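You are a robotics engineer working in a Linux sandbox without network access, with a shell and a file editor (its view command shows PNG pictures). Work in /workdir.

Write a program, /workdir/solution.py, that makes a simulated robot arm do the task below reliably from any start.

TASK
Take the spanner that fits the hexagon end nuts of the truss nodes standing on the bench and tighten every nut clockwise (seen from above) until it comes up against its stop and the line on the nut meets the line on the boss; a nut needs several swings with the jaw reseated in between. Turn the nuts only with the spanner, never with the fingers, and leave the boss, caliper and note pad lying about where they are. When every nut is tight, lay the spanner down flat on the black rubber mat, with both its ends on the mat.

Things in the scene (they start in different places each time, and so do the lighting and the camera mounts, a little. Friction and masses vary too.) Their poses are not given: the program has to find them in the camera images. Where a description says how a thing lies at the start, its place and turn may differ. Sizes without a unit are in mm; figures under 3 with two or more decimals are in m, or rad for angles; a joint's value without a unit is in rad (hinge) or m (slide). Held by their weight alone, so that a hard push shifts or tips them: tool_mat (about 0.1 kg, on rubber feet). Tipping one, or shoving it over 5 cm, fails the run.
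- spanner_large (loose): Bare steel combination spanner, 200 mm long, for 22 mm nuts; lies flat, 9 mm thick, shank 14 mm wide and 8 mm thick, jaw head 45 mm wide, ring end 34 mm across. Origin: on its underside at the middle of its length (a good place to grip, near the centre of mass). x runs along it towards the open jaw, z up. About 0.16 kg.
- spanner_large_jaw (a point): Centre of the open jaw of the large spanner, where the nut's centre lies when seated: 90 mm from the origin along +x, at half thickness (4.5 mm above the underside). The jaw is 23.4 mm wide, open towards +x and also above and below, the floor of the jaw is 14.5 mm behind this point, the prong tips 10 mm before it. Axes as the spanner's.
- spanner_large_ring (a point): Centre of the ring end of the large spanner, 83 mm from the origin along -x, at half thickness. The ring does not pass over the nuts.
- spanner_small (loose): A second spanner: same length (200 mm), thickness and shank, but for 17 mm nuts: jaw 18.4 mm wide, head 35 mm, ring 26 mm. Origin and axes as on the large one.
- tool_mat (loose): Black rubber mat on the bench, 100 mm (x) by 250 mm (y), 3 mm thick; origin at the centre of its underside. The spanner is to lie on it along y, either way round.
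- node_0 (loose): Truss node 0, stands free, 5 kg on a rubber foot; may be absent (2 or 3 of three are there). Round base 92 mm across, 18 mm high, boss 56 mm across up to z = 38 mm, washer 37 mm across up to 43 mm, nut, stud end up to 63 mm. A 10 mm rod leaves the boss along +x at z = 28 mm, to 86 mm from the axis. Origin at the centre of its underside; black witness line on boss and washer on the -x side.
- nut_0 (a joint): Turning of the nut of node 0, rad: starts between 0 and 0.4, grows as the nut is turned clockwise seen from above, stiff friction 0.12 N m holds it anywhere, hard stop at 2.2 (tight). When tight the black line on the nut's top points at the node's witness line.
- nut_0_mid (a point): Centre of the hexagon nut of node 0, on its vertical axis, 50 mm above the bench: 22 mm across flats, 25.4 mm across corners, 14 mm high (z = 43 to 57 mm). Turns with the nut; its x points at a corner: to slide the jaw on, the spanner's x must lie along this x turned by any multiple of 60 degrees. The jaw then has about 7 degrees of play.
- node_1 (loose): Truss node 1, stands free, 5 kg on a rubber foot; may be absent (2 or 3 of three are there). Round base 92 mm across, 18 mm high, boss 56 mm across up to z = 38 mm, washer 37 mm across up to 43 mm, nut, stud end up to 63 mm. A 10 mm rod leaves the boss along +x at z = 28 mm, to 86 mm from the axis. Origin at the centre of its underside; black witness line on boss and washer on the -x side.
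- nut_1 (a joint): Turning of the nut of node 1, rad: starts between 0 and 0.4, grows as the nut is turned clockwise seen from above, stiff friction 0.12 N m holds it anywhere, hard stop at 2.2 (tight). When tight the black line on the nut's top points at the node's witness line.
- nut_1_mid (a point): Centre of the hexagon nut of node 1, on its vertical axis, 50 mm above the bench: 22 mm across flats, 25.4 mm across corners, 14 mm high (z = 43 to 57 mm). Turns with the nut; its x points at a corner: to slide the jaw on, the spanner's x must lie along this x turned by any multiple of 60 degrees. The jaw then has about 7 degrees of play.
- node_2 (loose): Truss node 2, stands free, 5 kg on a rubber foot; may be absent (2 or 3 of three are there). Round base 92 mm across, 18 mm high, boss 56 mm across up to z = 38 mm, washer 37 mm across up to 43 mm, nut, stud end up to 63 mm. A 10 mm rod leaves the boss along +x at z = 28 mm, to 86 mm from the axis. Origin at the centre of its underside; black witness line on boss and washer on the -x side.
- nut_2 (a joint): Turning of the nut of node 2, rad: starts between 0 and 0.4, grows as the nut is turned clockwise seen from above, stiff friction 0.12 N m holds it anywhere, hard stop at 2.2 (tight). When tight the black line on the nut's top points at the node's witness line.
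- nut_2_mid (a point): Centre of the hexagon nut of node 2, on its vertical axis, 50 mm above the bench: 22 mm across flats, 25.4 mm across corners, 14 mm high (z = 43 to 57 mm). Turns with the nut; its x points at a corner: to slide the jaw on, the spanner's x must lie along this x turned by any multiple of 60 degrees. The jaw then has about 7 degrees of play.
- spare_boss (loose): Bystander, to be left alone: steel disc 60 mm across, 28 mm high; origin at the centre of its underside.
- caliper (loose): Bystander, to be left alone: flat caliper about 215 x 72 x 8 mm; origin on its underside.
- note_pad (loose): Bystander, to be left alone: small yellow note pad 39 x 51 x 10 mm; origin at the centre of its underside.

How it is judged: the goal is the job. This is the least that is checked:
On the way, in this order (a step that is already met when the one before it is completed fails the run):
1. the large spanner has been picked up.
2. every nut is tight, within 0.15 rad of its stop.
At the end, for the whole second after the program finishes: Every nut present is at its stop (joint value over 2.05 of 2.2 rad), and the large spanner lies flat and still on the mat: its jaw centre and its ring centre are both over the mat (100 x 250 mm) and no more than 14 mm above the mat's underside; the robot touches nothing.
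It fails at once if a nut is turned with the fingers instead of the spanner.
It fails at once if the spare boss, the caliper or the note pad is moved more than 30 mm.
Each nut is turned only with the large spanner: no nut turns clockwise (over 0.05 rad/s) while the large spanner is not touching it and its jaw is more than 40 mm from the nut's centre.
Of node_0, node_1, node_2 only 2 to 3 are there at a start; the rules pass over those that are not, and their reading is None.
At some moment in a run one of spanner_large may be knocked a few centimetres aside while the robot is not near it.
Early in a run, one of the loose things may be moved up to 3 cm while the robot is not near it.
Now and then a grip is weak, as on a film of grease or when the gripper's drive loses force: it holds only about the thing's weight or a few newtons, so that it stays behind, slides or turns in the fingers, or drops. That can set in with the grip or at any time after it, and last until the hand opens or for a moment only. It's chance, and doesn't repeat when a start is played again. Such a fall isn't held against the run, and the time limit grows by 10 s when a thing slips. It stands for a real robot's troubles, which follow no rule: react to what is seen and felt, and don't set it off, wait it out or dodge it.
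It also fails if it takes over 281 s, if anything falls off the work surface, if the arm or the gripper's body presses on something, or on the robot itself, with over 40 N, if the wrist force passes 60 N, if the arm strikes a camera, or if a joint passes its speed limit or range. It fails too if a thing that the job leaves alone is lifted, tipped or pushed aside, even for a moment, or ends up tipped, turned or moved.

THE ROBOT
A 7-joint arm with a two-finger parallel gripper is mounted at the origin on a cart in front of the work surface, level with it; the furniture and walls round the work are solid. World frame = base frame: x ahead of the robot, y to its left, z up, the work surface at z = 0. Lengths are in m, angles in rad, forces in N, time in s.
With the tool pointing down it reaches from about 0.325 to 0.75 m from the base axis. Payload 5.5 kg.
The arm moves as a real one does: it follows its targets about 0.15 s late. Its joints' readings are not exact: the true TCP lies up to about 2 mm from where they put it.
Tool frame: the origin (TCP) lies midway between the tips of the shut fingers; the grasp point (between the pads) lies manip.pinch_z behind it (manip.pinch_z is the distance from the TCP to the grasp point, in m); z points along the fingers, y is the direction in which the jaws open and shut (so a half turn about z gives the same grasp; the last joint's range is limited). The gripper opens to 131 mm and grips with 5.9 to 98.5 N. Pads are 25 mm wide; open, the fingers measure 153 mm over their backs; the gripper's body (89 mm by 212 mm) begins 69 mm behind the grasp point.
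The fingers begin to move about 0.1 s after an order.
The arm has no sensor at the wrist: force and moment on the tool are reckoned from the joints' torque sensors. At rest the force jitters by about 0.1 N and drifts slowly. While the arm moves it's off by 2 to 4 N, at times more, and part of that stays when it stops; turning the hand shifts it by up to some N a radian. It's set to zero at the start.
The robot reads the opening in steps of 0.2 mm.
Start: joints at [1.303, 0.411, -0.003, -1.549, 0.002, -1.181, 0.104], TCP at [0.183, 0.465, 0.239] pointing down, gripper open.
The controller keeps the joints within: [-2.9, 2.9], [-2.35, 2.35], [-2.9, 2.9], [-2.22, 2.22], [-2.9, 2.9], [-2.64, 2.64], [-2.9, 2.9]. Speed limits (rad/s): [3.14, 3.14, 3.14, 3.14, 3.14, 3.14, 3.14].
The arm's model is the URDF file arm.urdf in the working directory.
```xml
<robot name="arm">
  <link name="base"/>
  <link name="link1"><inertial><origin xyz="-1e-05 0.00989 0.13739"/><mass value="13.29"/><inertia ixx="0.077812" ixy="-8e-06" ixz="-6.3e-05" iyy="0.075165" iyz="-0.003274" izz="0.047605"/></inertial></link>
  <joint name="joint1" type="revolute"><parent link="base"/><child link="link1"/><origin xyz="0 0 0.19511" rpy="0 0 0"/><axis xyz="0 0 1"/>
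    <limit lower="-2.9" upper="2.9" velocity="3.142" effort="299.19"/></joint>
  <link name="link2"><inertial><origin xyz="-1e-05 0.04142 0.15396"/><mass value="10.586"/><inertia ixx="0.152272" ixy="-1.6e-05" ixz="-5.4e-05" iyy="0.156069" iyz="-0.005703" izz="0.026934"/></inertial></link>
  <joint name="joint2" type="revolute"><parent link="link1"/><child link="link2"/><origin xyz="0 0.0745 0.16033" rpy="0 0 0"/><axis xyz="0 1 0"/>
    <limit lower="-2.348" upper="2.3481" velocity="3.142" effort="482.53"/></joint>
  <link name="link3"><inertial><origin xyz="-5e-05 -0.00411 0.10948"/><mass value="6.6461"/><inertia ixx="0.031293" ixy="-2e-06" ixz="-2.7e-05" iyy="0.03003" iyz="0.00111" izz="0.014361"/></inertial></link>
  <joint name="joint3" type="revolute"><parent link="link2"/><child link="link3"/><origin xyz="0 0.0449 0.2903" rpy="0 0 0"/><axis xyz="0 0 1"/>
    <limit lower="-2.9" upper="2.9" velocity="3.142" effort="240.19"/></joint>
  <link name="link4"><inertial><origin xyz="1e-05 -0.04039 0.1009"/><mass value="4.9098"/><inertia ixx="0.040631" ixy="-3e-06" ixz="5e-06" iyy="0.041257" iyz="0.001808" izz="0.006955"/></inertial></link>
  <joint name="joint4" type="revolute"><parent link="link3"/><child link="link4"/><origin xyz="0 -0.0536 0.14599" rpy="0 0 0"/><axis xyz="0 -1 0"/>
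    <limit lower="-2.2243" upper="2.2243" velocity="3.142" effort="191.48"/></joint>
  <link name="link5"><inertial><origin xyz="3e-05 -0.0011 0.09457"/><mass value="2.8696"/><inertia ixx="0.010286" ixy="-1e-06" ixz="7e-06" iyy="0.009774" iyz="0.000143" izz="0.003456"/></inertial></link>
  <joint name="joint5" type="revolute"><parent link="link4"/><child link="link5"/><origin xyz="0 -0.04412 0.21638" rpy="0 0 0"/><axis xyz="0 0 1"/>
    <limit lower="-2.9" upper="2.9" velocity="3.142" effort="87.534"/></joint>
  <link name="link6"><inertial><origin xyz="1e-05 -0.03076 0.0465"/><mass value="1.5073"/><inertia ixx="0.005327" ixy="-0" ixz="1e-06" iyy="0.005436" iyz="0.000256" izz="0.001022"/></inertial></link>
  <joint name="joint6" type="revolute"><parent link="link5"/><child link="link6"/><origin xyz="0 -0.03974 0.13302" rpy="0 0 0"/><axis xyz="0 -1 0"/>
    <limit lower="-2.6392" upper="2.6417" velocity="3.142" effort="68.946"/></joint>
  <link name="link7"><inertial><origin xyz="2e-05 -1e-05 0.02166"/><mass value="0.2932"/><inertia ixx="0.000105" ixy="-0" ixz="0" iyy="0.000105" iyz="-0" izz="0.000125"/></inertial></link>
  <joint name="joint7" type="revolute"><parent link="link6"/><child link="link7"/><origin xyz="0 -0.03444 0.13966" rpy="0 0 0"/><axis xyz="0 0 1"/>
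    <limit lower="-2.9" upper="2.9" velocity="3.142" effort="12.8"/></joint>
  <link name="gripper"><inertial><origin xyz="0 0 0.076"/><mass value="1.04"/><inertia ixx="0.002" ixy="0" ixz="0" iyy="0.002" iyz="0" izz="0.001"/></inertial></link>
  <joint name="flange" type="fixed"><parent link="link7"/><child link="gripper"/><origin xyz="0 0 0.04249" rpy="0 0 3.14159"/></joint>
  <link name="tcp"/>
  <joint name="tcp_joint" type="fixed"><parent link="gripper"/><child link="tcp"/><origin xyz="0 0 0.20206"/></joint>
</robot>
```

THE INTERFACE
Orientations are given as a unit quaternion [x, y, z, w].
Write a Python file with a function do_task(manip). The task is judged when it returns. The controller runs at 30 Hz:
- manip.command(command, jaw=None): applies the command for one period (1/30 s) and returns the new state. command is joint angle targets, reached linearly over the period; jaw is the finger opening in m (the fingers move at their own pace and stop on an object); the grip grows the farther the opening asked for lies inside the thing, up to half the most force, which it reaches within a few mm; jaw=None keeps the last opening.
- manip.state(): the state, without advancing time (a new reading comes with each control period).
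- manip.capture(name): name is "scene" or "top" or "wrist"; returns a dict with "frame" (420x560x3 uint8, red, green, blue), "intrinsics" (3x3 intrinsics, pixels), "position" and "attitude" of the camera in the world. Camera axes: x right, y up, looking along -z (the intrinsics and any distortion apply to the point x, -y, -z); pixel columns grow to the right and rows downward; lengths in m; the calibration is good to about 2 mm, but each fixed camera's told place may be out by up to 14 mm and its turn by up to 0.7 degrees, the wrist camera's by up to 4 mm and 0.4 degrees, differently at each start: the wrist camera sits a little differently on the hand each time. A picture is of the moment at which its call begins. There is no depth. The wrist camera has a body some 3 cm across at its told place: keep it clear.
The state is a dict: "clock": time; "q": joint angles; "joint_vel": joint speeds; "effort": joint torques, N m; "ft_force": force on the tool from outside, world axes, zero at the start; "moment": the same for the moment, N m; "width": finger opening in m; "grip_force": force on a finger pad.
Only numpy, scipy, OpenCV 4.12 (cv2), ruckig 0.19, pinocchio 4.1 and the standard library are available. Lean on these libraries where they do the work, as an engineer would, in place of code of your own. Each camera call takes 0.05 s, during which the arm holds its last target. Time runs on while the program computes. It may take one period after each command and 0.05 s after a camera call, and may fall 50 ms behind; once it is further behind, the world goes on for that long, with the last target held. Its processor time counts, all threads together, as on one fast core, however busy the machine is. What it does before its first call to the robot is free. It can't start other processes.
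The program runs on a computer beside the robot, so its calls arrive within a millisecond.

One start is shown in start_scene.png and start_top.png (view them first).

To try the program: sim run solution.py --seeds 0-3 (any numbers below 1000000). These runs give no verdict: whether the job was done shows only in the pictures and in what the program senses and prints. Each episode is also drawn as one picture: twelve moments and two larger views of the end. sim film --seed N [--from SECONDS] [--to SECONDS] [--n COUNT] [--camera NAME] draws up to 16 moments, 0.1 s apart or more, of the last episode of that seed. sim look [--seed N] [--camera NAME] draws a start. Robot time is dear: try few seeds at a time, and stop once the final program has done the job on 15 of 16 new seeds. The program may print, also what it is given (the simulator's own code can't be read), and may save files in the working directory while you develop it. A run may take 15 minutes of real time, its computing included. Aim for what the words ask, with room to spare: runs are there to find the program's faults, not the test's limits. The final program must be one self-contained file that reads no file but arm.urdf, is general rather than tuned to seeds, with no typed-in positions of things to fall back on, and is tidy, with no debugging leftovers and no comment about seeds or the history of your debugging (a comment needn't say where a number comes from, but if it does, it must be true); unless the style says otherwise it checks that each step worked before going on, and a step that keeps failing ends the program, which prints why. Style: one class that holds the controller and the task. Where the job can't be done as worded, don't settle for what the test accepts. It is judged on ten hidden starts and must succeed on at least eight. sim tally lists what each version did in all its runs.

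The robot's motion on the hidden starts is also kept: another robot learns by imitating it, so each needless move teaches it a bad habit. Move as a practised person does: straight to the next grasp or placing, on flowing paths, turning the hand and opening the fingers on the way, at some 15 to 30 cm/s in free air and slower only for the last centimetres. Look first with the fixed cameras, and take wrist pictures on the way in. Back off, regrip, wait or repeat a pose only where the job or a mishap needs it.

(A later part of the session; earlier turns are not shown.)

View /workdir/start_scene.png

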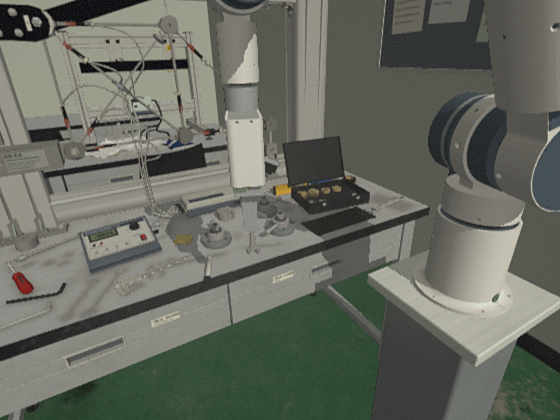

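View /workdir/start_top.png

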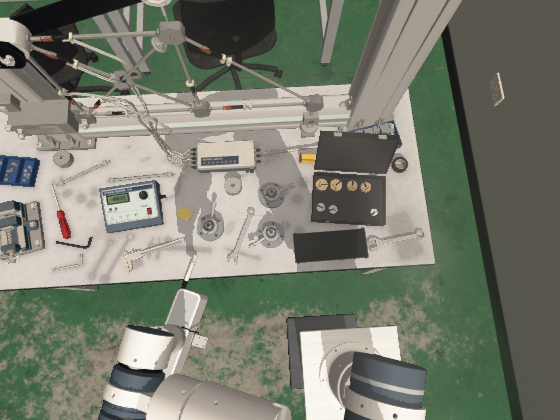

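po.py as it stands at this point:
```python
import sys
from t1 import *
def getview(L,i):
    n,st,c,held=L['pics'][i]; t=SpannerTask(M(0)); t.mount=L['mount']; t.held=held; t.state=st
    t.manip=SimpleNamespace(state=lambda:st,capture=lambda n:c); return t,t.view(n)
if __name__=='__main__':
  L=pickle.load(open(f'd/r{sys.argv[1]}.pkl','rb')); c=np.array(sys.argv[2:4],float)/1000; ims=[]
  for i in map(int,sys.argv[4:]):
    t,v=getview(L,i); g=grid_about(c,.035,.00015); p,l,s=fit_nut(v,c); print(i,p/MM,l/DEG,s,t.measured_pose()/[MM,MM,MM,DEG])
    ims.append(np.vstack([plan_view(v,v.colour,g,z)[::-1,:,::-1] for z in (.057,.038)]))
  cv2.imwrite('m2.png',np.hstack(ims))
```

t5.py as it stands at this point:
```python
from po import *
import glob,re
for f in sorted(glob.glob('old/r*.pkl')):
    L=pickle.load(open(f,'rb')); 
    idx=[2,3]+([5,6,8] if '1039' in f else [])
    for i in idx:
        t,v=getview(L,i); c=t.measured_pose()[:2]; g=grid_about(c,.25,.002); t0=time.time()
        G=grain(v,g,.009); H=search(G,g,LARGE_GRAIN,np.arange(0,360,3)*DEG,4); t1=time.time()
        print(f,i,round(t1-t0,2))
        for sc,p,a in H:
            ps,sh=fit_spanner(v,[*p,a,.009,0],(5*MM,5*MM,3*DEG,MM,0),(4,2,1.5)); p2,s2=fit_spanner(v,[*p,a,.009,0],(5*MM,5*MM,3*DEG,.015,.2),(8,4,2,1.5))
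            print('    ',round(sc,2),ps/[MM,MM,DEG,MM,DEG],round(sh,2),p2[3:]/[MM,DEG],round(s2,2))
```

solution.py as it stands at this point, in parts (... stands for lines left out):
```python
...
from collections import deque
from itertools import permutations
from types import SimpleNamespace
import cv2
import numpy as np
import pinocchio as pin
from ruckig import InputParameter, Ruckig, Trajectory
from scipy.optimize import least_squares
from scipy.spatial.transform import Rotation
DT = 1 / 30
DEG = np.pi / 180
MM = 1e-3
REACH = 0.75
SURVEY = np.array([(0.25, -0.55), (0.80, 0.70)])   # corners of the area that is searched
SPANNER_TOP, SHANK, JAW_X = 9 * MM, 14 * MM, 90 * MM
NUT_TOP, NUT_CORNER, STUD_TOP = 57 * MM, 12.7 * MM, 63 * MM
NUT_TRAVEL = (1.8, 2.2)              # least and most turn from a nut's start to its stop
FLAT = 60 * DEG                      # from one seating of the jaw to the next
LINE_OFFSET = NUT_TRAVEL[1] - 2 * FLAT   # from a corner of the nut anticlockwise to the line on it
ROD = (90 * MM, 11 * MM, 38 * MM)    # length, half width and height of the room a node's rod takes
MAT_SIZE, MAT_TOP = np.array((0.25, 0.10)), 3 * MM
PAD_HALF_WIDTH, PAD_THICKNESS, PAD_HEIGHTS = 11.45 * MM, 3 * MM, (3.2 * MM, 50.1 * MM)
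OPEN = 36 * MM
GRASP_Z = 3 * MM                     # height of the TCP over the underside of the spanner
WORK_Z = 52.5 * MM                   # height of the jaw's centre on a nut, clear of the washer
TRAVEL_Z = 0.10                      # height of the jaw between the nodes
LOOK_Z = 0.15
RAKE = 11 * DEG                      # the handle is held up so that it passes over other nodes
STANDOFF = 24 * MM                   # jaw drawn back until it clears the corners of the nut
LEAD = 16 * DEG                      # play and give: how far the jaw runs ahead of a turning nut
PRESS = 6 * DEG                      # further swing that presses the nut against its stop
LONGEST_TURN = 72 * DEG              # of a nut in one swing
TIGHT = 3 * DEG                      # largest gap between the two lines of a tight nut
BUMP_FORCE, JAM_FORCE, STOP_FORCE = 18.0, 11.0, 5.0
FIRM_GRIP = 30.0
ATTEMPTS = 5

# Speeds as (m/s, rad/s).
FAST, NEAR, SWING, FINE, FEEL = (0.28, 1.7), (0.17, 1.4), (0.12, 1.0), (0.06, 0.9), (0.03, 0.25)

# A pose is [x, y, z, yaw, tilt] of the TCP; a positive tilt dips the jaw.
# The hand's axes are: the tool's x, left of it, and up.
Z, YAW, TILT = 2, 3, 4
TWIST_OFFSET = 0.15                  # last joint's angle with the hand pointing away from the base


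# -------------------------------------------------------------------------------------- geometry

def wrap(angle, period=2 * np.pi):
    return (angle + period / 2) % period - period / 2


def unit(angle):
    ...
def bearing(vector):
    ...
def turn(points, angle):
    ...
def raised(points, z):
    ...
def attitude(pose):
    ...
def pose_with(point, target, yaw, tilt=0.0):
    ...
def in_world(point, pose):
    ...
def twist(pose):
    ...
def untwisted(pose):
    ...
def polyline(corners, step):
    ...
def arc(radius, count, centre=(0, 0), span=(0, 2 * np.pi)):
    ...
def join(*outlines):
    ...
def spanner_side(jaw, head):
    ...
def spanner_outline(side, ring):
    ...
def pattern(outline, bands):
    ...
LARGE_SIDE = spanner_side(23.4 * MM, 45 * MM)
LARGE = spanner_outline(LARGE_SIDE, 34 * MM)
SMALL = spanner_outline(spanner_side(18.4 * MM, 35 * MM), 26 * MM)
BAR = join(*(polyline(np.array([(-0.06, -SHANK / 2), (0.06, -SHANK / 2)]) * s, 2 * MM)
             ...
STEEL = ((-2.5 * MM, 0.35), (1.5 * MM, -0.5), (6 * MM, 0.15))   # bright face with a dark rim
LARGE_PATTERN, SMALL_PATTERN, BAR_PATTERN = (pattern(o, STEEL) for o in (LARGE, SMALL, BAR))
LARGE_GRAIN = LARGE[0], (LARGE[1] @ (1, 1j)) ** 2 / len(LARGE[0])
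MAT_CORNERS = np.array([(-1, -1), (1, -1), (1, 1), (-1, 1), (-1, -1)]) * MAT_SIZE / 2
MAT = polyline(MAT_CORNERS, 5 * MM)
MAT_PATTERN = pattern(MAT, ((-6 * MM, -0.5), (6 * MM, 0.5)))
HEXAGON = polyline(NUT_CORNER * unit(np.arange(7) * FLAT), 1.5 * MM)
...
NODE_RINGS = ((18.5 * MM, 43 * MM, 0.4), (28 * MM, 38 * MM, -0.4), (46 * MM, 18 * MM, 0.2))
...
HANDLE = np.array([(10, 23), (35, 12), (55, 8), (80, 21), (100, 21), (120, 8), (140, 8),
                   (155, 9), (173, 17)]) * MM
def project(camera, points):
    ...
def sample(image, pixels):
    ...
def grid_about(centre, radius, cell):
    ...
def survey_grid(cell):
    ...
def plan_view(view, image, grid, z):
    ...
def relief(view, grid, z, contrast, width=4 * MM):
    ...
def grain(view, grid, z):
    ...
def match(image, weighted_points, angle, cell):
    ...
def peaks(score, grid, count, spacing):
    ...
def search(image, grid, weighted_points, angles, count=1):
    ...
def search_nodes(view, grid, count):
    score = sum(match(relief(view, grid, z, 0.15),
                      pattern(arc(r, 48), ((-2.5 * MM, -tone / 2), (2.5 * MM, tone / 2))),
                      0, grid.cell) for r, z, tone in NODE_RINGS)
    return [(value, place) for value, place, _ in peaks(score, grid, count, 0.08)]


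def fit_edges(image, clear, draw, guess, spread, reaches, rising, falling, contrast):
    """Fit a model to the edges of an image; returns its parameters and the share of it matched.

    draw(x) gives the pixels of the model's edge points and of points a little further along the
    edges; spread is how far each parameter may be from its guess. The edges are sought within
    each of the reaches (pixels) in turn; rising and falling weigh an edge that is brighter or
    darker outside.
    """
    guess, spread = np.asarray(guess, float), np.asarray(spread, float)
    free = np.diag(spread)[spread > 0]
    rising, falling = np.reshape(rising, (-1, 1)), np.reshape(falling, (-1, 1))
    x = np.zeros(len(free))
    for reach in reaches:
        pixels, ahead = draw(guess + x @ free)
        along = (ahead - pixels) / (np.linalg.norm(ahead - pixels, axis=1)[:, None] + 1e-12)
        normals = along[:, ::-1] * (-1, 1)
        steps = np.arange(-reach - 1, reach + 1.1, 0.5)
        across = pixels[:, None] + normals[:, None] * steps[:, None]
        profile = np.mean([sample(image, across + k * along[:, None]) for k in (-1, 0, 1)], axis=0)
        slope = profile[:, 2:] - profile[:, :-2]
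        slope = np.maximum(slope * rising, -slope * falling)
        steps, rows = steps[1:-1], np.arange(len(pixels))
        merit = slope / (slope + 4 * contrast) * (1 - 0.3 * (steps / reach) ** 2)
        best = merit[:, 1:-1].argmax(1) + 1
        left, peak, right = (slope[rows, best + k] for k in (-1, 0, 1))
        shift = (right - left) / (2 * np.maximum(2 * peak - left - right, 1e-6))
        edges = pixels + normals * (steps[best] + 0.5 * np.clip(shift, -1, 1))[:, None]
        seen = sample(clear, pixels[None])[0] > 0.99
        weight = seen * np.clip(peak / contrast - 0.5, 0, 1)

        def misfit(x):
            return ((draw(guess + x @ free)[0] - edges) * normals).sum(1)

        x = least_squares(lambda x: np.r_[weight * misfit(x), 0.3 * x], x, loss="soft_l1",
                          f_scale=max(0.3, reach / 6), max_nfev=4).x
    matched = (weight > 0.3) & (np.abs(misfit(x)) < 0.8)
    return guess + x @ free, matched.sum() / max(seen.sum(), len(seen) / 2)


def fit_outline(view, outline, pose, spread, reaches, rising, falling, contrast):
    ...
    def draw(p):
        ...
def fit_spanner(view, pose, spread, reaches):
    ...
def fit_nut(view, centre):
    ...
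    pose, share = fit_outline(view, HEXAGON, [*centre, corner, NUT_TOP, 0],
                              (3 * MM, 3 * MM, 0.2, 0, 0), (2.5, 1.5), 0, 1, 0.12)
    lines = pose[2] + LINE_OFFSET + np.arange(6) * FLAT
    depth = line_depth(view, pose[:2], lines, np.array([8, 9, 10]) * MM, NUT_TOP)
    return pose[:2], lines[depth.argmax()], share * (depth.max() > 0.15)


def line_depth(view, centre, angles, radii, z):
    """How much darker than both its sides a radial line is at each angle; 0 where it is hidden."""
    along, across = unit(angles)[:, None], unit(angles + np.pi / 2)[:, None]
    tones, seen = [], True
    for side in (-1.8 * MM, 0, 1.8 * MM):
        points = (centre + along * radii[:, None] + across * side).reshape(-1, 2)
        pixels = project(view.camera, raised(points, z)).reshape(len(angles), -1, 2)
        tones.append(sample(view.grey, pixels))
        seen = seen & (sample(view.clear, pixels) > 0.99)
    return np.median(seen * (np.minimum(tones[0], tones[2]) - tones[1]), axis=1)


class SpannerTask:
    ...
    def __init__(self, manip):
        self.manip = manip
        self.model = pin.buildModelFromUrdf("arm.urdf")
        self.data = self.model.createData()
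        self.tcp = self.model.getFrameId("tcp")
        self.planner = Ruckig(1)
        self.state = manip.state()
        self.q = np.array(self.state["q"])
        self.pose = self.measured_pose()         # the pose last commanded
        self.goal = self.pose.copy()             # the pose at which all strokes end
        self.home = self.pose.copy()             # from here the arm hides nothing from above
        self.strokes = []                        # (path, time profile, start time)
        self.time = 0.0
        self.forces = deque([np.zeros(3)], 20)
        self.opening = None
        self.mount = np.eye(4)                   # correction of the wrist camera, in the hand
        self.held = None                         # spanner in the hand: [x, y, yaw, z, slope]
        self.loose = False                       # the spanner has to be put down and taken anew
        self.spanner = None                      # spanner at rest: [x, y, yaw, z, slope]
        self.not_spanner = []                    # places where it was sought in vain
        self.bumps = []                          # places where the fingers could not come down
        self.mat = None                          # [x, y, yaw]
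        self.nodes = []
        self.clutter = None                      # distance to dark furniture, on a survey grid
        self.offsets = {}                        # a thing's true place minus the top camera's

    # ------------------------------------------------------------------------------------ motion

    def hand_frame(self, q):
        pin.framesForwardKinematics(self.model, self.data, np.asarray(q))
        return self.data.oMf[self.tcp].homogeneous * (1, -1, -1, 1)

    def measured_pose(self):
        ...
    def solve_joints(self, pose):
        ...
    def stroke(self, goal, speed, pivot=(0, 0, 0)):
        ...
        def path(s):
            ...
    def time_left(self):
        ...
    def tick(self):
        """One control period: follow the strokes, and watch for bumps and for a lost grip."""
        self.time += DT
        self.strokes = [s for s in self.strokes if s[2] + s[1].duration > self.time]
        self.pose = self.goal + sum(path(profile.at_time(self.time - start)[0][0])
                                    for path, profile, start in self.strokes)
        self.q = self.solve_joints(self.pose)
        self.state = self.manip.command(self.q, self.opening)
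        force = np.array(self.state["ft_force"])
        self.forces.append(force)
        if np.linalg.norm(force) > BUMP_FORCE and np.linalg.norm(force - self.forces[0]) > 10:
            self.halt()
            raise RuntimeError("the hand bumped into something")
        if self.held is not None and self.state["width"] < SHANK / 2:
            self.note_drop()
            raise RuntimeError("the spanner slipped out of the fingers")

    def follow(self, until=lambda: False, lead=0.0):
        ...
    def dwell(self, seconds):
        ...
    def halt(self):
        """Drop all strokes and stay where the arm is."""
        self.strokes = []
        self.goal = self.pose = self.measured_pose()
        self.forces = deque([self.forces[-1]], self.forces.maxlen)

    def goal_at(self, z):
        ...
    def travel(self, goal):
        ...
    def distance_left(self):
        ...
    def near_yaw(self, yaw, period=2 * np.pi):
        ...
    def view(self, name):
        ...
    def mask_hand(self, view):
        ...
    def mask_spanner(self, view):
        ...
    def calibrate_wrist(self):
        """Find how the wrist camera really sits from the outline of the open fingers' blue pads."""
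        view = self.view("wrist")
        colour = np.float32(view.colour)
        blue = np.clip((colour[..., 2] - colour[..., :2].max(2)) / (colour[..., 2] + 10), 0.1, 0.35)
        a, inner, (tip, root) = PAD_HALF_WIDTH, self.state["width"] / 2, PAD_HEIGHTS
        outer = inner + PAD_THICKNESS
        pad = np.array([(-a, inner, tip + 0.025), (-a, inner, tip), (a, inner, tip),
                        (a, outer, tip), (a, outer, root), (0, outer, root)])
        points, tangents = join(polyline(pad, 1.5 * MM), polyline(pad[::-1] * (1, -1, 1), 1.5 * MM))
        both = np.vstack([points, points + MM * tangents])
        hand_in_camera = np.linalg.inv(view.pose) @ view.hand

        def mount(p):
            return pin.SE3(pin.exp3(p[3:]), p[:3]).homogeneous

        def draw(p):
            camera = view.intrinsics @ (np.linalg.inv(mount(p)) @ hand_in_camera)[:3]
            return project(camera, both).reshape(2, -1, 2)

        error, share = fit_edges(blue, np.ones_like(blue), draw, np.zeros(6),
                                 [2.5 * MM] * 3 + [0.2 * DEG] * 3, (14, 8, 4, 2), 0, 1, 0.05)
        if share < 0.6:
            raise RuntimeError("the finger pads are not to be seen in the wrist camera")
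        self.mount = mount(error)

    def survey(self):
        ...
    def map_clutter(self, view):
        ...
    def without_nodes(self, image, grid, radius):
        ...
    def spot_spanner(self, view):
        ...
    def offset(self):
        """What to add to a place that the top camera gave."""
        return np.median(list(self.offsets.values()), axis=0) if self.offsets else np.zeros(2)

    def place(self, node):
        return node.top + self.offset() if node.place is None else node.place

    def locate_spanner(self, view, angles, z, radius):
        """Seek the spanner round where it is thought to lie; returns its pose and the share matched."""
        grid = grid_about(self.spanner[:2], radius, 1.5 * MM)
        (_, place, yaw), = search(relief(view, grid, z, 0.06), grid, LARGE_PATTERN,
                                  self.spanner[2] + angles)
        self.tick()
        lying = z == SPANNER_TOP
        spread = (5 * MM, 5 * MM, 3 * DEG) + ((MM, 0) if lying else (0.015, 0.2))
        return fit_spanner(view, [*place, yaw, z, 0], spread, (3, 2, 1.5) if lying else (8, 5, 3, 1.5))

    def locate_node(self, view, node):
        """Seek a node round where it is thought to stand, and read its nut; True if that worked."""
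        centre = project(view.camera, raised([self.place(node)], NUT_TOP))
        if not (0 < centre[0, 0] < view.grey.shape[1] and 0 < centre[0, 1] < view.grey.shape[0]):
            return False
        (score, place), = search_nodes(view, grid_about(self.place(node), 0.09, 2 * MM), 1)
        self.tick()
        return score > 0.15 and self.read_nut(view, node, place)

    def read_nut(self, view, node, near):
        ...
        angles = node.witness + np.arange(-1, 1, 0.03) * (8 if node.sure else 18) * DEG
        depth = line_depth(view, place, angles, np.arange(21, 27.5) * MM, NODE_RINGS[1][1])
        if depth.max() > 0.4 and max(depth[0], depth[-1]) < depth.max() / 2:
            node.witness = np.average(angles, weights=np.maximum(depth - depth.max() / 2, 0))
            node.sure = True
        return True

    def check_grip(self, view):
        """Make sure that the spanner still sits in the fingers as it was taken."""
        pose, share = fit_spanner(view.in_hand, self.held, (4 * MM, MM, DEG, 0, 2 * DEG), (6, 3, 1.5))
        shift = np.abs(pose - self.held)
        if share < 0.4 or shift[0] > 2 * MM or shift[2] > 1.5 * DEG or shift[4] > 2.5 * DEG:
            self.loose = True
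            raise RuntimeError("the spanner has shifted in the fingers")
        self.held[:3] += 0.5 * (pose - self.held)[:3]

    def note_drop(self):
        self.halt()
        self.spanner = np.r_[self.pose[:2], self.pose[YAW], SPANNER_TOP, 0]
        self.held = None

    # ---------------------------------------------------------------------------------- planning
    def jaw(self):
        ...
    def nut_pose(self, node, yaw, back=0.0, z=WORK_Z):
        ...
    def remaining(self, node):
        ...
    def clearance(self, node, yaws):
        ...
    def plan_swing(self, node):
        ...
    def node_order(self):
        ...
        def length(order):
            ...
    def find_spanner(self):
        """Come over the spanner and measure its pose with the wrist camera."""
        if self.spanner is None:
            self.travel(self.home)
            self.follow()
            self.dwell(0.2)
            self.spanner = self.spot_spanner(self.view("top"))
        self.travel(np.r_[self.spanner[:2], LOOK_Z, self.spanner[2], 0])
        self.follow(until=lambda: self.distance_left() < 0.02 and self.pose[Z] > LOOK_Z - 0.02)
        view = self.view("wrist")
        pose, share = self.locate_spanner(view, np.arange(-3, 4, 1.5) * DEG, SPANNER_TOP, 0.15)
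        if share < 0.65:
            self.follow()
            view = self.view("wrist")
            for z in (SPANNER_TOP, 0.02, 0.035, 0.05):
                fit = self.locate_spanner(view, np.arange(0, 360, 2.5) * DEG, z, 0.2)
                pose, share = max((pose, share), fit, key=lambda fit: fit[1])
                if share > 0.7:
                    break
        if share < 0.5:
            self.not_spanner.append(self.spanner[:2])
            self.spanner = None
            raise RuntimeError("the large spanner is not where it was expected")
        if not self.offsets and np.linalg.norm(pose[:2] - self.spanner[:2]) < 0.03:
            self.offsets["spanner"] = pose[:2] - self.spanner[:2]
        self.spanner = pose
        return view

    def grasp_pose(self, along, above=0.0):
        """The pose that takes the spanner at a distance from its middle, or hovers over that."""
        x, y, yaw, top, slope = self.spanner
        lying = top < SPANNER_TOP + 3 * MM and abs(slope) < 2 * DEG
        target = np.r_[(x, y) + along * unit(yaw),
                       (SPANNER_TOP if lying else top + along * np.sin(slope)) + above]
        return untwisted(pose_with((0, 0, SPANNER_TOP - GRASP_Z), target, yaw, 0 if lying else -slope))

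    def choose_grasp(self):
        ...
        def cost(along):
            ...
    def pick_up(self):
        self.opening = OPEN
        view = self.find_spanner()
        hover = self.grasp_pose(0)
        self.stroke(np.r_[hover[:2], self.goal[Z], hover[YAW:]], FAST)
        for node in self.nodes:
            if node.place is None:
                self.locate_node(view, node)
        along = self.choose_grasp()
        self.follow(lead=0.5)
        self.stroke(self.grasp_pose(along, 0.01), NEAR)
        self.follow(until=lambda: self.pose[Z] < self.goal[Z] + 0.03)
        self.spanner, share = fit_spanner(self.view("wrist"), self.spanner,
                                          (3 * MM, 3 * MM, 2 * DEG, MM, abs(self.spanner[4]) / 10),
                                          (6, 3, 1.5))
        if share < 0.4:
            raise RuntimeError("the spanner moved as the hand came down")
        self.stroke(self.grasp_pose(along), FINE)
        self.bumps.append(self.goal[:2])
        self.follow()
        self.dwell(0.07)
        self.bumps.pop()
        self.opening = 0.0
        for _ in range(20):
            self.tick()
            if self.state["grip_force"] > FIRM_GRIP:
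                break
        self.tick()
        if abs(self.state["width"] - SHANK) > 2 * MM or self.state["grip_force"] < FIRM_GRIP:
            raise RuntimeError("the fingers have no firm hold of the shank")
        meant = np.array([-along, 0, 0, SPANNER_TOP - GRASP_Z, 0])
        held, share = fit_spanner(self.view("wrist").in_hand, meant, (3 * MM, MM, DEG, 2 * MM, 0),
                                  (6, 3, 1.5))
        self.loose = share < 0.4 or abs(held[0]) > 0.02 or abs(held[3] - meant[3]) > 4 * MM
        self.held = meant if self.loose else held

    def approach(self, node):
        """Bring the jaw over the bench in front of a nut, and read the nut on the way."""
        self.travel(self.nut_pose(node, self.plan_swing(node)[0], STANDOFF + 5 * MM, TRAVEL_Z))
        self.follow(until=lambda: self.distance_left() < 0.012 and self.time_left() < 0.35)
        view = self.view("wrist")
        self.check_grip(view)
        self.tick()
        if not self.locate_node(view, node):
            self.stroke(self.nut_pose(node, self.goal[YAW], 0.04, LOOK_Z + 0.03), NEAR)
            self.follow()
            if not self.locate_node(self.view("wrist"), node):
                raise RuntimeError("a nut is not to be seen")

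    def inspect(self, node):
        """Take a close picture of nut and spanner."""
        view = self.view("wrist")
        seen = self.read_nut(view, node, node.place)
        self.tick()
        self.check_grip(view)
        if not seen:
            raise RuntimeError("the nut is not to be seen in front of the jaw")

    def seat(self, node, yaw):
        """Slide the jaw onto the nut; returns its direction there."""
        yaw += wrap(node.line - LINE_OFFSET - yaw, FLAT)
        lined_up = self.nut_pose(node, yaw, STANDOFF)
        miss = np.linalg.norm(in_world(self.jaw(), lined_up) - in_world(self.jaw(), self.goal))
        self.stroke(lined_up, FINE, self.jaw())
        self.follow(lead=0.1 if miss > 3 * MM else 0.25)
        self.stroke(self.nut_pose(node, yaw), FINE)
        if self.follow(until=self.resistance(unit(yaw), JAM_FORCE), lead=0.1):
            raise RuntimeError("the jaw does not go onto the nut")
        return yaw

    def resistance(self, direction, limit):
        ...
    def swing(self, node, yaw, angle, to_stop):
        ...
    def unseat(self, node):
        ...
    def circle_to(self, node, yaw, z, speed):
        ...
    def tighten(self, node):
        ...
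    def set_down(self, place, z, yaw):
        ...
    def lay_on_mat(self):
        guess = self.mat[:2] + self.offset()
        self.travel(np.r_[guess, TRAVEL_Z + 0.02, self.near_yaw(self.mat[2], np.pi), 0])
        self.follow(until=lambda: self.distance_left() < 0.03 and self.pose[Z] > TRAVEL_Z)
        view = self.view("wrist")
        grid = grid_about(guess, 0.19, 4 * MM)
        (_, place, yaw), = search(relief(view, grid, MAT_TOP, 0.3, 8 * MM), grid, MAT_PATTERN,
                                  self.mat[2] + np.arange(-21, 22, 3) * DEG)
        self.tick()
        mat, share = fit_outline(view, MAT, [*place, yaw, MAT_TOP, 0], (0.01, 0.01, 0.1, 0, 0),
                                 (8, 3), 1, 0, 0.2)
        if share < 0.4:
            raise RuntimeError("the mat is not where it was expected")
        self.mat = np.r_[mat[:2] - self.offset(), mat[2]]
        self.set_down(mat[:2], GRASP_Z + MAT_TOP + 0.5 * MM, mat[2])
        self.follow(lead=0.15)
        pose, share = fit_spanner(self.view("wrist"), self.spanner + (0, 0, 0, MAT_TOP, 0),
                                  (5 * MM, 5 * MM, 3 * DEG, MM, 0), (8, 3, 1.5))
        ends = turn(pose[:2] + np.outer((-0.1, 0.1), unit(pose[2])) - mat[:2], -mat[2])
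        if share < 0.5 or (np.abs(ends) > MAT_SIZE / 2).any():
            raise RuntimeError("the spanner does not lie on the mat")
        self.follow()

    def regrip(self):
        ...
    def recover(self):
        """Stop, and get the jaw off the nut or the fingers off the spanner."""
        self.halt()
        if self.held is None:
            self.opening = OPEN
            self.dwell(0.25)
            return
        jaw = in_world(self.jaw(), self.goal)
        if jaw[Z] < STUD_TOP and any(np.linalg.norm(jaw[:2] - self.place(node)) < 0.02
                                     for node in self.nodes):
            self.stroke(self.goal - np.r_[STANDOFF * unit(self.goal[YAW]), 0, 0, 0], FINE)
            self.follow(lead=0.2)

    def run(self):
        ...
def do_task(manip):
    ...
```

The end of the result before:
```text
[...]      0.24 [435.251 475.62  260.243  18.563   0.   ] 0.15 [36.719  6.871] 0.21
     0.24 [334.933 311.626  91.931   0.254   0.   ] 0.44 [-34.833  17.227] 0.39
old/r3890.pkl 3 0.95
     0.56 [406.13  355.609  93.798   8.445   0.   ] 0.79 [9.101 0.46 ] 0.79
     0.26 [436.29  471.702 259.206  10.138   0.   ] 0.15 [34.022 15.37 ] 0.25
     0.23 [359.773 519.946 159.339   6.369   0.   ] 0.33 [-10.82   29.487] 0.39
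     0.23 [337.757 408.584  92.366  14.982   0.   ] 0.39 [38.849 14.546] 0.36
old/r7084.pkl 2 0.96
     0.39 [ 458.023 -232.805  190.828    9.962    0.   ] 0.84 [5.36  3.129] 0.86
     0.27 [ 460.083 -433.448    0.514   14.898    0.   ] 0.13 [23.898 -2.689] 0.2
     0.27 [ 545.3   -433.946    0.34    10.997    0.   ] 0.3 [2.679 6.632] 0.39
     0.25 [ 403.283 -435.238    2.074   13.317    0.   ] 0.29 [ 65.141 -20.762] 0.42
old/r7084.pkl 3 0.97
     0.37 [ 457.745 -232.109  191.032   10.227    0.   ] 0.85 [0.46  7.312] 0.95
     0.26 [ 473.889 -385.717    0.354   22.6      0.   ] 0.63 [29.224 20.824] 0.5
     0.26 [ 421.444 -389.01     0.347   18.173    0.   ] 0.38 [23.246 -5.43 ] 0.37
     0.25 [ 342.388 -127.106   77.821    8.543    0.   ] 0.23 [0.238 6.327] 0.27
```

```bash
cd /workdir; python - <<'E'
s=open('solution.py').read()
def between(a,b,new):
    global s
    i=s.index(a); j=s.index(b,i); s=s[:i]+new+s[j:]
between("def fit_edges","def line_depth",'''def fit_edges(views, model, guess, spread, reaches, rising, falling, contrast):
    """Fit a model to the edges in some views; returns its parameters and the share of it matched.

    model(x) gives the points of its edges, followed by points a little further along the edges;
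    spread is how far each parameter may be from its guess. The edges are sought within each of
    the reaches (pixels) in turn; rising and falling weigh an edge that is brighter or darker
    outside.
    """
    guess, spread = np.asarray(guess, float), np.asarray(spread, float)
    free = np.diag(spread)[spread > 0]
    rising, falling = np.reshape(rising, (-1, 1)), np.reshape(falling, (-1, 1))

    def draw(x):
        points = model(guess + x @ free)
        return np.hstack([project(view.camera, points).reshape(2, -1, 2) for view in views])

    def read(layer, pixels):
        return np.vstack([sample(getattr(view, layer), part)
                          for view, part in zip(views, np.split(pixels, len(views)))])

    x = np.zeros(len(free))
    for reach in reaches:
        pixels, ahead = draw(x)
        along = (ahead - pixels) / (np.linalg.norm(ahead - pixels, axis=1)[:, None] + 1e-12)
        normals = along[:, ::-1] * (-1, 1)
        steps = np.arange(-reach - 1, reach + 1.1, 0.5)
        across = pixels[:, None] + normals[:, None] * steps[:, None]
        profile = np.mean([read("grey", across + k * along[:, None]) for k in (-1, 0, 1)], axis=0)
        slope = profile[:, 2:] - profile[:, :-2]
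        slope = np.maximum(slope * rising, -slope * falling)
        steps, rows = steps[1:-1], np.arange(len(pixels))
        merit = slope / (np.abs(slope) + 4 * contrast) * (1 - 0.3 * (steps / reach) ** 2)
        best = merit[:, 1:-1].argmax(1) + 1
        left, peak, right = (slope[rows, best + k] for k in (-1, 0, 1))
        shift = (right - left) / (2 * np.maximum(2 * peak - left - right, 1e-6))
        edges = pixels + normals * (steps[best] + 0.5 * np.clip(shift, -1, 1))[:, None]
        seen = read("clear", pixels[:, None])[:, 0] > 0.99
        weight = seen * np.clip(peak / contrast - 0.5, 0, 1)

        def misfit(x):
            return ((draw(x)[0] - edges) * normals).sum(1)

        x = least_squares(lambda x: np.r_[weight * misfit(x), 0.3 * x], x, loss="soft_l1",
                          f_scale=max(0.3, reach / 6), max_nfev=4).x
    matched = (weight > 0.3) & (np.abs(misfit(x)) < 0.8)
    return guess + x @ free, matched.sum() / max(seen.sum(), 0.7 * len(seen))


def fit_outline(views, outline, pose, spread, reaches, rising, falling, contrast):
    """Refine the pose [x, y, yaw, z, slope] of a flat outline."""
    points = np.vstack([outline[0], outline[0] + MM * outline[1]])

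    def model(p):
        return raised(p[:2] + turn(points * (np.cos(p[4]), 1), p[2]),
                      p[3] + points[:, 0] * np.sin(p[4]))

    return fit_edges(views, model, pose, spread, reaches, rising, falling, contrast)


def fit_spanner(views, pose, spread, reaches=(6, 3, 1.5)):
    return fit_outline(views, LARGE, pose, spread, reaches, 0.4, 1, 0.025)


def fit_nut(view, centre):
    """Centre of a nut, the direction of one of its corners, and the share of its edges matched."""
    rings = np.vstack([raised(arc(r, 36)[0] + k * MM * arc(r, 36)[1], z)
                       for k in (0, 1) for r, z, _ in NODE_RINGS[:2]])
    washer = np.repeat([1.0, 0.0], 36)
    centre, _ = fit_edges([view], lambda p: rings + (*p, 0), centre, (0.01, 0.01), (5, 2),
                          washer, 1 - washer, 0.1)
    angles = np.arange(72) * 5 * DEG
    rim = project(view.camera, raised(centre + 11.7 * MM * unit(angles), NUT_TOP))
    corner = np.angle(sample(view.grey, rim[None])[0] @ np.exp(6j * angles)) / 6
    fits = [fit_outline([view], HEXAGON, [*centre, corner + k * FLAT / 2, NUT_TOP, 0],
                        (3 * MM, 3 * MM, 0.2, 0, 0), (2.5, 1.5), 0, 1, 0.12) for k in (0, 1)]
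    pose, share = max(fits, key=lambda fit: fit[1])
    return pose[:2], pose[2], share


''')
between("        hand_in_camera =","        if share < 0.6:",'''        in_camera = (raised(both[:, :2], both[:, 2]) @ view.hand[:3, :3].T + view.hand[:3, 3]
                     - view.pose[:3, 3]) @ view.pose[:3, :3]
        pads = SimpleNamespace(grey=blue, clear=np.ones_like(blue),
                               camera=view.intrinsics @ np.eye(3, 4))
        error, share = fit_edges([pads], lambda p: (in_camera - p[:3]) @ pin.exp3(p[3:]), np.zeros(6),
                                 [2.5 * MM] * 3 + [0.2 * DEG] * 3, (14, 8, 4, 2), 0, 1, 0.05)
''')
s=s.replace("raised(both[:, :2], both[:, 2])","both").replace("self.mount = mount(error)","self.mount = pin.SE3(pin.exp3(error[3:]), error[:3]).homogeneous")
between("    def locate_spanner","    def locate_node(",'''    def locate_spanner(self, view, distance, sweep, z):
        """Seek the spanner within a distance and a sweep of yaw of its last pose, at a height.

        Returns its pose and how sure the match is: above 0.2 it is no chance likeness.
        """
        grid = grid_about(self.spanner[:2], distance + 0.1, 2 * MM)
        angles = self.spanner[2] + np.arange(-sweep, sweep + DEG, 3 * DEG)
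        spread = (5 * MM, 5 * MM, 3 * DEG) + ((MM, 0) if z == SPANNER_TOP else (0.01, 0.15))
        fits = []
        for score, place, yaw in search(grain(view, grid, z), grid, LARGE_GRAIN, angles, 4):
            self.tick()
            pose, share = fit_spanner([view], [*place, yaw, z, 0], spread,
                                      (4, 2, 1.5) if z == SPANNER_TOP else (8, 6, 4, 2, 1.5))
            fits.append((pose, share * np.sqrt(max(score, 0) * share)))
            if fits[-1][1] > CERTAIN:
                break
        return max(fits, key=lambda fit: fit[1])

''')
between("    def locate_node(","    def check_grip",'''    def in_sight(self, node, camera):
        """Whether a wrist camera so placed shows a nut well inside the picture."""
        column, row = project(camera, raised([self.place(node)], NUT_TOP))[0]
        return 45 < row < 230 and 60 < column < 500

    def locate_node(self, view, node):
        """Seek a node round where it is thought to stand; True if its nut could be read too."""
        (score, place), = search_nodes(view, grid_about(self.place(node), 0.09, 2 * MM), 1)
        self.tick()
        if score < 0.2:
            return False
        node.place = place
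        return self.read_nut(view, node)

    def read_nut(self, view, node):
        """Measure a nut's place, the direction of its line and that of the witness line."""
        place, corner, share = fit_nut(view, node.place)
        if share < 0.65:
            return False
        lines = corner + LINE_OFFSET + np.arange(6) * FLAT
        votes = np.clip(line_depth(view, place, lines, np.array([8, 9, 10]) * MM, NUT_TOP), 0, 0.5)
        angles = np.arange(0, 360, 0.5) * DEG
        depth = line_depth(view, place, angles, np.arange(21, 27.5) * MM, NODE_RINGS[1][1])
        if node.line is None:
            windows = np.abs(wrap(lines[:, None] - np.mean(NUT_TRAVEL) - angles)) < 17 * DEG
            votes += np.clip((windows * depth).max(1), 0, 0.8)
        else:
            votes += 0.3 * (np.abs(wrap(lines - node.line)) < FLAT / 2)
        if votes.max() < 0.25:
            return False
        self.offsets.setdefault(node.name, place - node.top)
        node.place, node.line = place, lines[votes.argmax()]
        if node.witness is None:
            node.witness = node.line - np.mean(NUT_TRAVEL)
        depth *= np.abs(wrap(angles - node.witness)) < (6 if node.sure else 17) * DEG
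        if depth.max() > 0.4:
            peak = np.maximum(depth - depth.max() / 2, 0)
            node.witness, node.sure = bearing(peak @ unit(angles)), True
        return True

''')
s=s.replace("fit_spanner(view.in_hand, self.held, (4 * MM, MM, DEG, 0, 2 * DEG), (6, 3, 1.5))","fit_spanner([view.in_hand], self.held, (4 * MM, MM, DEG, 0, 2 * DEG))")
s=s.replace("self.read_nut(view, node, node.place)","self.read_nut(view, node)")
between("    def note_drop","    # ------------------------------------------------------------------------------","")
s=s.replace("""            self.note_drop()
""","""            self.held, self.dropped = None, True
            self.spanner = np.r_[self.measured_pose()[[0, 1, YAW]], SPANNER_TOP, 0]
""")
s=s.replace("        self.loose = False   ","        self.dropped = False                     # the spanner may lie propped up on something\n        self.loose = False   ")
between("        view = self.view(\"wrist\")\n        pose, share = self.locate_spanner","    def grasp_pose",'''        view = self.view("wrist")
        pose, match = self.locate_spanner(view, 0.05, 3 * DEG, SPANNER_TOP)
        if match < CERTAIN:
            pose, match = max((pose, match), self.locate_spanner(view, 0.08, 30 * DEG, SPANNER_TOP),
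                              key=lambda fit: fit[1])
        if match < LIKELY or self.dropped and match < CERTAIN:
            self.stroke(np.r_[self.goal[:2] - 0.04 * unit(self.goal[YAW]), LOOK_Z + 0.04,
                              self.goal[YAW:]], NEAR)
            self.follow()
            view, match = self.view("wrist"), 0
            for z in (SPANNER_TOP, 0.018, 0.03, 0.042, 0.054)[:5 if self.dropped else 1]:
                pose, match = max((pose, match), self.locate_spanner(view, 0.12, np.pi, z),
                                  key=lambda fit: fit[1])
                if match > CERTAIN:
                    break
        if match < LIKELY:
            self.not_spanner.append(self.spanner[:2])
            self.spanner = None
            raise RuntimeError("the large spanner is not where it was expected")
        if not self.offsets and np.linalg.norm(pose[:2] - self.spanner[:2]) < 0.03:
            self.offsets["spanner"] = pose[:2] - self.spanner[:2]
        self.spanner = pose
        return view

''')
between("        hover = self.grasp_pose(0)","        along = self.choose",'''        self.stroke(untwisted(np.r_[self.spanner[:2], min(self.goal[Z], LOOK_Z), self.spanner[2], 0]), FAST)
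        if self.dropped:
            self.follow(lead=0.1)
            self.spanner, _ = fit_spanner([view, self.view("wrist")], self.spanner,
                                          (5 * MM, 5 * MM, 3 * DEG, 0.01, 0.15), (8, 5, 3, 1.5))
        for node in self.nodes:
            if node.line is None and self.in_sight(node, view.camera):
                self.locate_node(view, node)
''')
between("        self.spanner, share = fit_spanner(self.view(\"wrist\"), self.spanner,","        if share < 0.4:",'''        self.spanner, share = fit_spanner([self.view("wrist")], self.spanner,
                                          (3 * MM, 3 * MM, 2 * DEG, 0.2 * MM, 0))
''')
s=s.replace('''fit_spanner(self.view("wrist").in_hand, meant, (3 * MM, MM, DEG, 2 * MM, 0),
                                  (6, 3, 1.5))''','''fit_spanner([self.view("wrist").in_hand], meant, (3 * MM, MM, DEG, 2 * MM, 0))''')
s=s.replace("        self.held = meant if self.loose else held\n","        self.held, self.dropped = meant if self.loose else held, False\n")
s=s.replace("fit_outline(view, MAT,","fit_outline([view], MAT,").replace('fit_spanner(self.view("wrist"), self.spanner + ','fit_spanner([self.view("wrist")], self.spanner + ')
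between("    def approach","    def inspect",'''    def approach(self, node):
        """Bring the jaw over the bench in front of a nut, and read the nut on the way."""
        def good_view():
            hand = self.hand_frame(self.state["q"])
            left = np.linalg.norm(hand[:3, 3] - self.goal[:3])
            camera = self.hand_camera @ np.linalg.inv(hand)
            aside = (np.linalg.inv(hand) @ np.r_[self.place(node), NUT_TOP, 1])[:2] - self.jaw()[:2]
            return left < 0.06 and self.in_sight(node, camera) and np.linalg.norm(aside) > 0.03

        self.travel(self.nut_pose(node, self.plan_swing(node)[0], STANDOFF, TRAVEL_Z))
        self.follow(until=good_view)
        for back, z in ((STANDOFF, TRAVEL_Z), (0.04, LOOK_Z + 0.03), (None, None)):
            view = self.view("wrist")
            self.check_grip(view)
            self.tick()
            if self.locate_node(view, node):
                return
            if z is not None:
                self.stroke(self.nut_pose(node, self.goal[YAW], back, z), NEAR)
                self.follow()
        raise RuntimeError("a nut is not to be seen")

''')
s=s.replace("        self.mount = pin.SE3(pin.exp3(error[3:]), error[:3]).homogeneous\n","        self.mount = pin.SE3(pin.exp3(error[3:]), error[:3]).homogeneous\n        self.hand_camera = view.intrinsics @ (np.linalg.inv(view.pose @ self.mount) @ view.hand)[:3]\n")
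s=s.replace("        self.held = None                         #","        self.hand_camera = None                  # its projection for points in the hand\n        self.held = None                         #")
s=s.replace("FIRM_GRIP = 30.0","FIRM_GRIP = 30.0\nLIKELY, CERTAIN = 0.24, 0.32          # how well the spanner's outline matches in a wrist picture")
s=s.replace('''        """Drop all strokes and stay where the arm is."""
        self.strokes = []
        self.goal = self.pose = self.measured_pose()
''','''        """Drop all strokes and stay where the arm is."""
        self.strokes = []
        self.goal = self.pose = self.measured_pose()
''')
s=s.replace('''fingers off the spanner."""
        self.halt()
''','''fingers off the spanner."""
        self.strokes, self.goal = [], self.pose
''').replace('''            raise RuntimeError("the jaw does not go onto''','''            self.halt()
            raise RuntimeError("the jaw does not go onto''')
open('solution.py','w').write(s)
E
cat > t5.py <<'E'
from po import *
import glob,re
for f in sorted(glob.glob('old/r*.pkl')):
    L=pickle.load(open(f,'rb')); txt=open(f[:-3]+'txt').read()
    for i in [2,3]+([5,6,8] if '1039' in f else []):
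        t,v=getview(L,i); t.tick=lambda:0; p=L['pics'][i][1]; m=np.array(re.search(r'fit_spanner \(array\(\[(.*?)\]',txt)[1].split(','),float)
        t.spanner=m*[MM,MM,DEG,MM,0]+[.02,-.02,.02,0,0]; t0=time.time(); r=t.locate_spanner(v,.05,3*DEG,SPANNER_TOP); t1=time.time()-t0
        t.spanner[2]+=1; print(f,i,r[0]/[MM,MM,DEG,MM,DEG],round(r[1],2),round(t1,3),'false',round(t.locate_spanner(v,.05,30*DEG,SPANNER_TOP)[1],2),round(t.locate_spanner(v,.05,30*DEG,.03)[1],2))
log,pics=pickle.load(open('d/p2.pkl','rb'))
for i,c in ((3,(.43,.355,1.69)),(1,(.43,-.115,1.4))):
  st=dict(q=min(log,key=lambda l:np.abs(SpannerTask(M(0)).hand_frame(l[2]['q'])[:3,3]-pics[i]['T'][:3,3]).sum() if l[2]['clock']<12 else 9)[2]['q'],width=.04)
  t,v=getview(dict(pics=[('wrist',st,pics[i],None)],mount=np.eye(4)),0); t.tick=lambda:0; t.spanner=np.r_[c,.009,0]; print('small' if i==3 else 'large',t.locate_spanner(v,.05,np.pi,SPANNER_TOP),t.locate_spanner(v,.05,np.pi,.018))
L=pickle.load(open('old/r7084.pkl','rb'))
for i in range(20,27):
    t,v=getview(L,i); n=SimpleNamespace(name=0,top=np.zeros(2),place=np.array([.538,.274]),line=None,witness=None,sure=False); t0=time.time(); print(t.read_nut(v,n),n.line/DEG%360,n.witness/DEG,time.time()-t0)
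t=SpannerTask(M(1)); t.calibrate_wrist(); print(t.mount)
E
python t5.py
```

```text
old/r1039.pkl 2 [ 422.112 -194.153  100.35     9.224    0.   ] 0.35 0.037 false 0.09 0.11
old/r1039.pkl 3 [ 421.093 -194.234   99.664    9.734    0.   ] 0.39 0.025 false 0.06 0.07
old/r1039.pkl 5 [ 416.822 -194.499   99.72     8.825    0.   ] 0.41 0.025 false 0.07 0.05
old/r1039.pkl 6 [ 416.741 -194.469   99.986   11.443    0.   ] 0.35 0.021 false 0.06 0.05
old/r1039.pkl 8 [ 418.048 -194.126  100.289    8.355    0.   ] 0.37 0.021 false 0.09 0.11
old/r2219.pkl 2 [492.604 298.581 263.848   7.859   0.   ] 0.35 0.026 false 0.11 0.12
old/r2219.pkl 3 [491.712 298.466 264.283   7.538   0.   ] 0.29 0.05 false 0.06 0.09
old/r3890.pkl 2 [408.078 355.481  94.397   8.445   0.   ] 0.43 0.027 false 0.07 0.08
old/r3890.pkl 3 [406.157 355.615  93.807   8.682   0.   ] 0.52 0.021 false 0.11 0.12
old/r7084.pkl 2 [ 458.02  -232.813  190.826    9.896    0.   ] 0.47 0.027 false 0.06 0.05
old/r7084.pkl 3 [ 457.747 -232.122  191.026   10.183    0.   ] 0.48 0.022 false 0.09 0.08
small (array([0.414, 0.359, 1.68 , 0.008, 0.   ]), np.float64(0.16950915359017726)) (array([ 0.391,  0.364,  1.776, -0.054, -0.124]), np.float64(0.33085615030716575))
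large (array([ 0.42 , -0.121,  1.397,  0.01 ,  0.   ]), np.float64(0.40440822402886)) (array([ 0.421, -0.121,  1.398,  0.01 , -0.001]), np.float64(0.39335380595315317))
True 60.61133450452436 -51.60896983013943 0.020129680633544922
True 59.845595328364794 -51.89607711854179 0.02515578269958496
True 59.52651088783945 -51.86477060138459 0.020291805267333984
True 59.84936943060511 -51.61645763105909 0.01992630958557129
True 59.557041580235996 -51.78137090085705 0.01881885528564453
True 60.89029679355163 -51.60398460176439 0.018694162368774414
True 59.29557196141806 -51.889146516757116 0.01645040512084961
[[ 1.    -0.001 -0.004  0.004]
 [ 0.001  1.    -0.001 -0.001]
 [ 0.004  0.001  1.    -0.   ]
 [ 0.     0.     0.     1.   ]]
```

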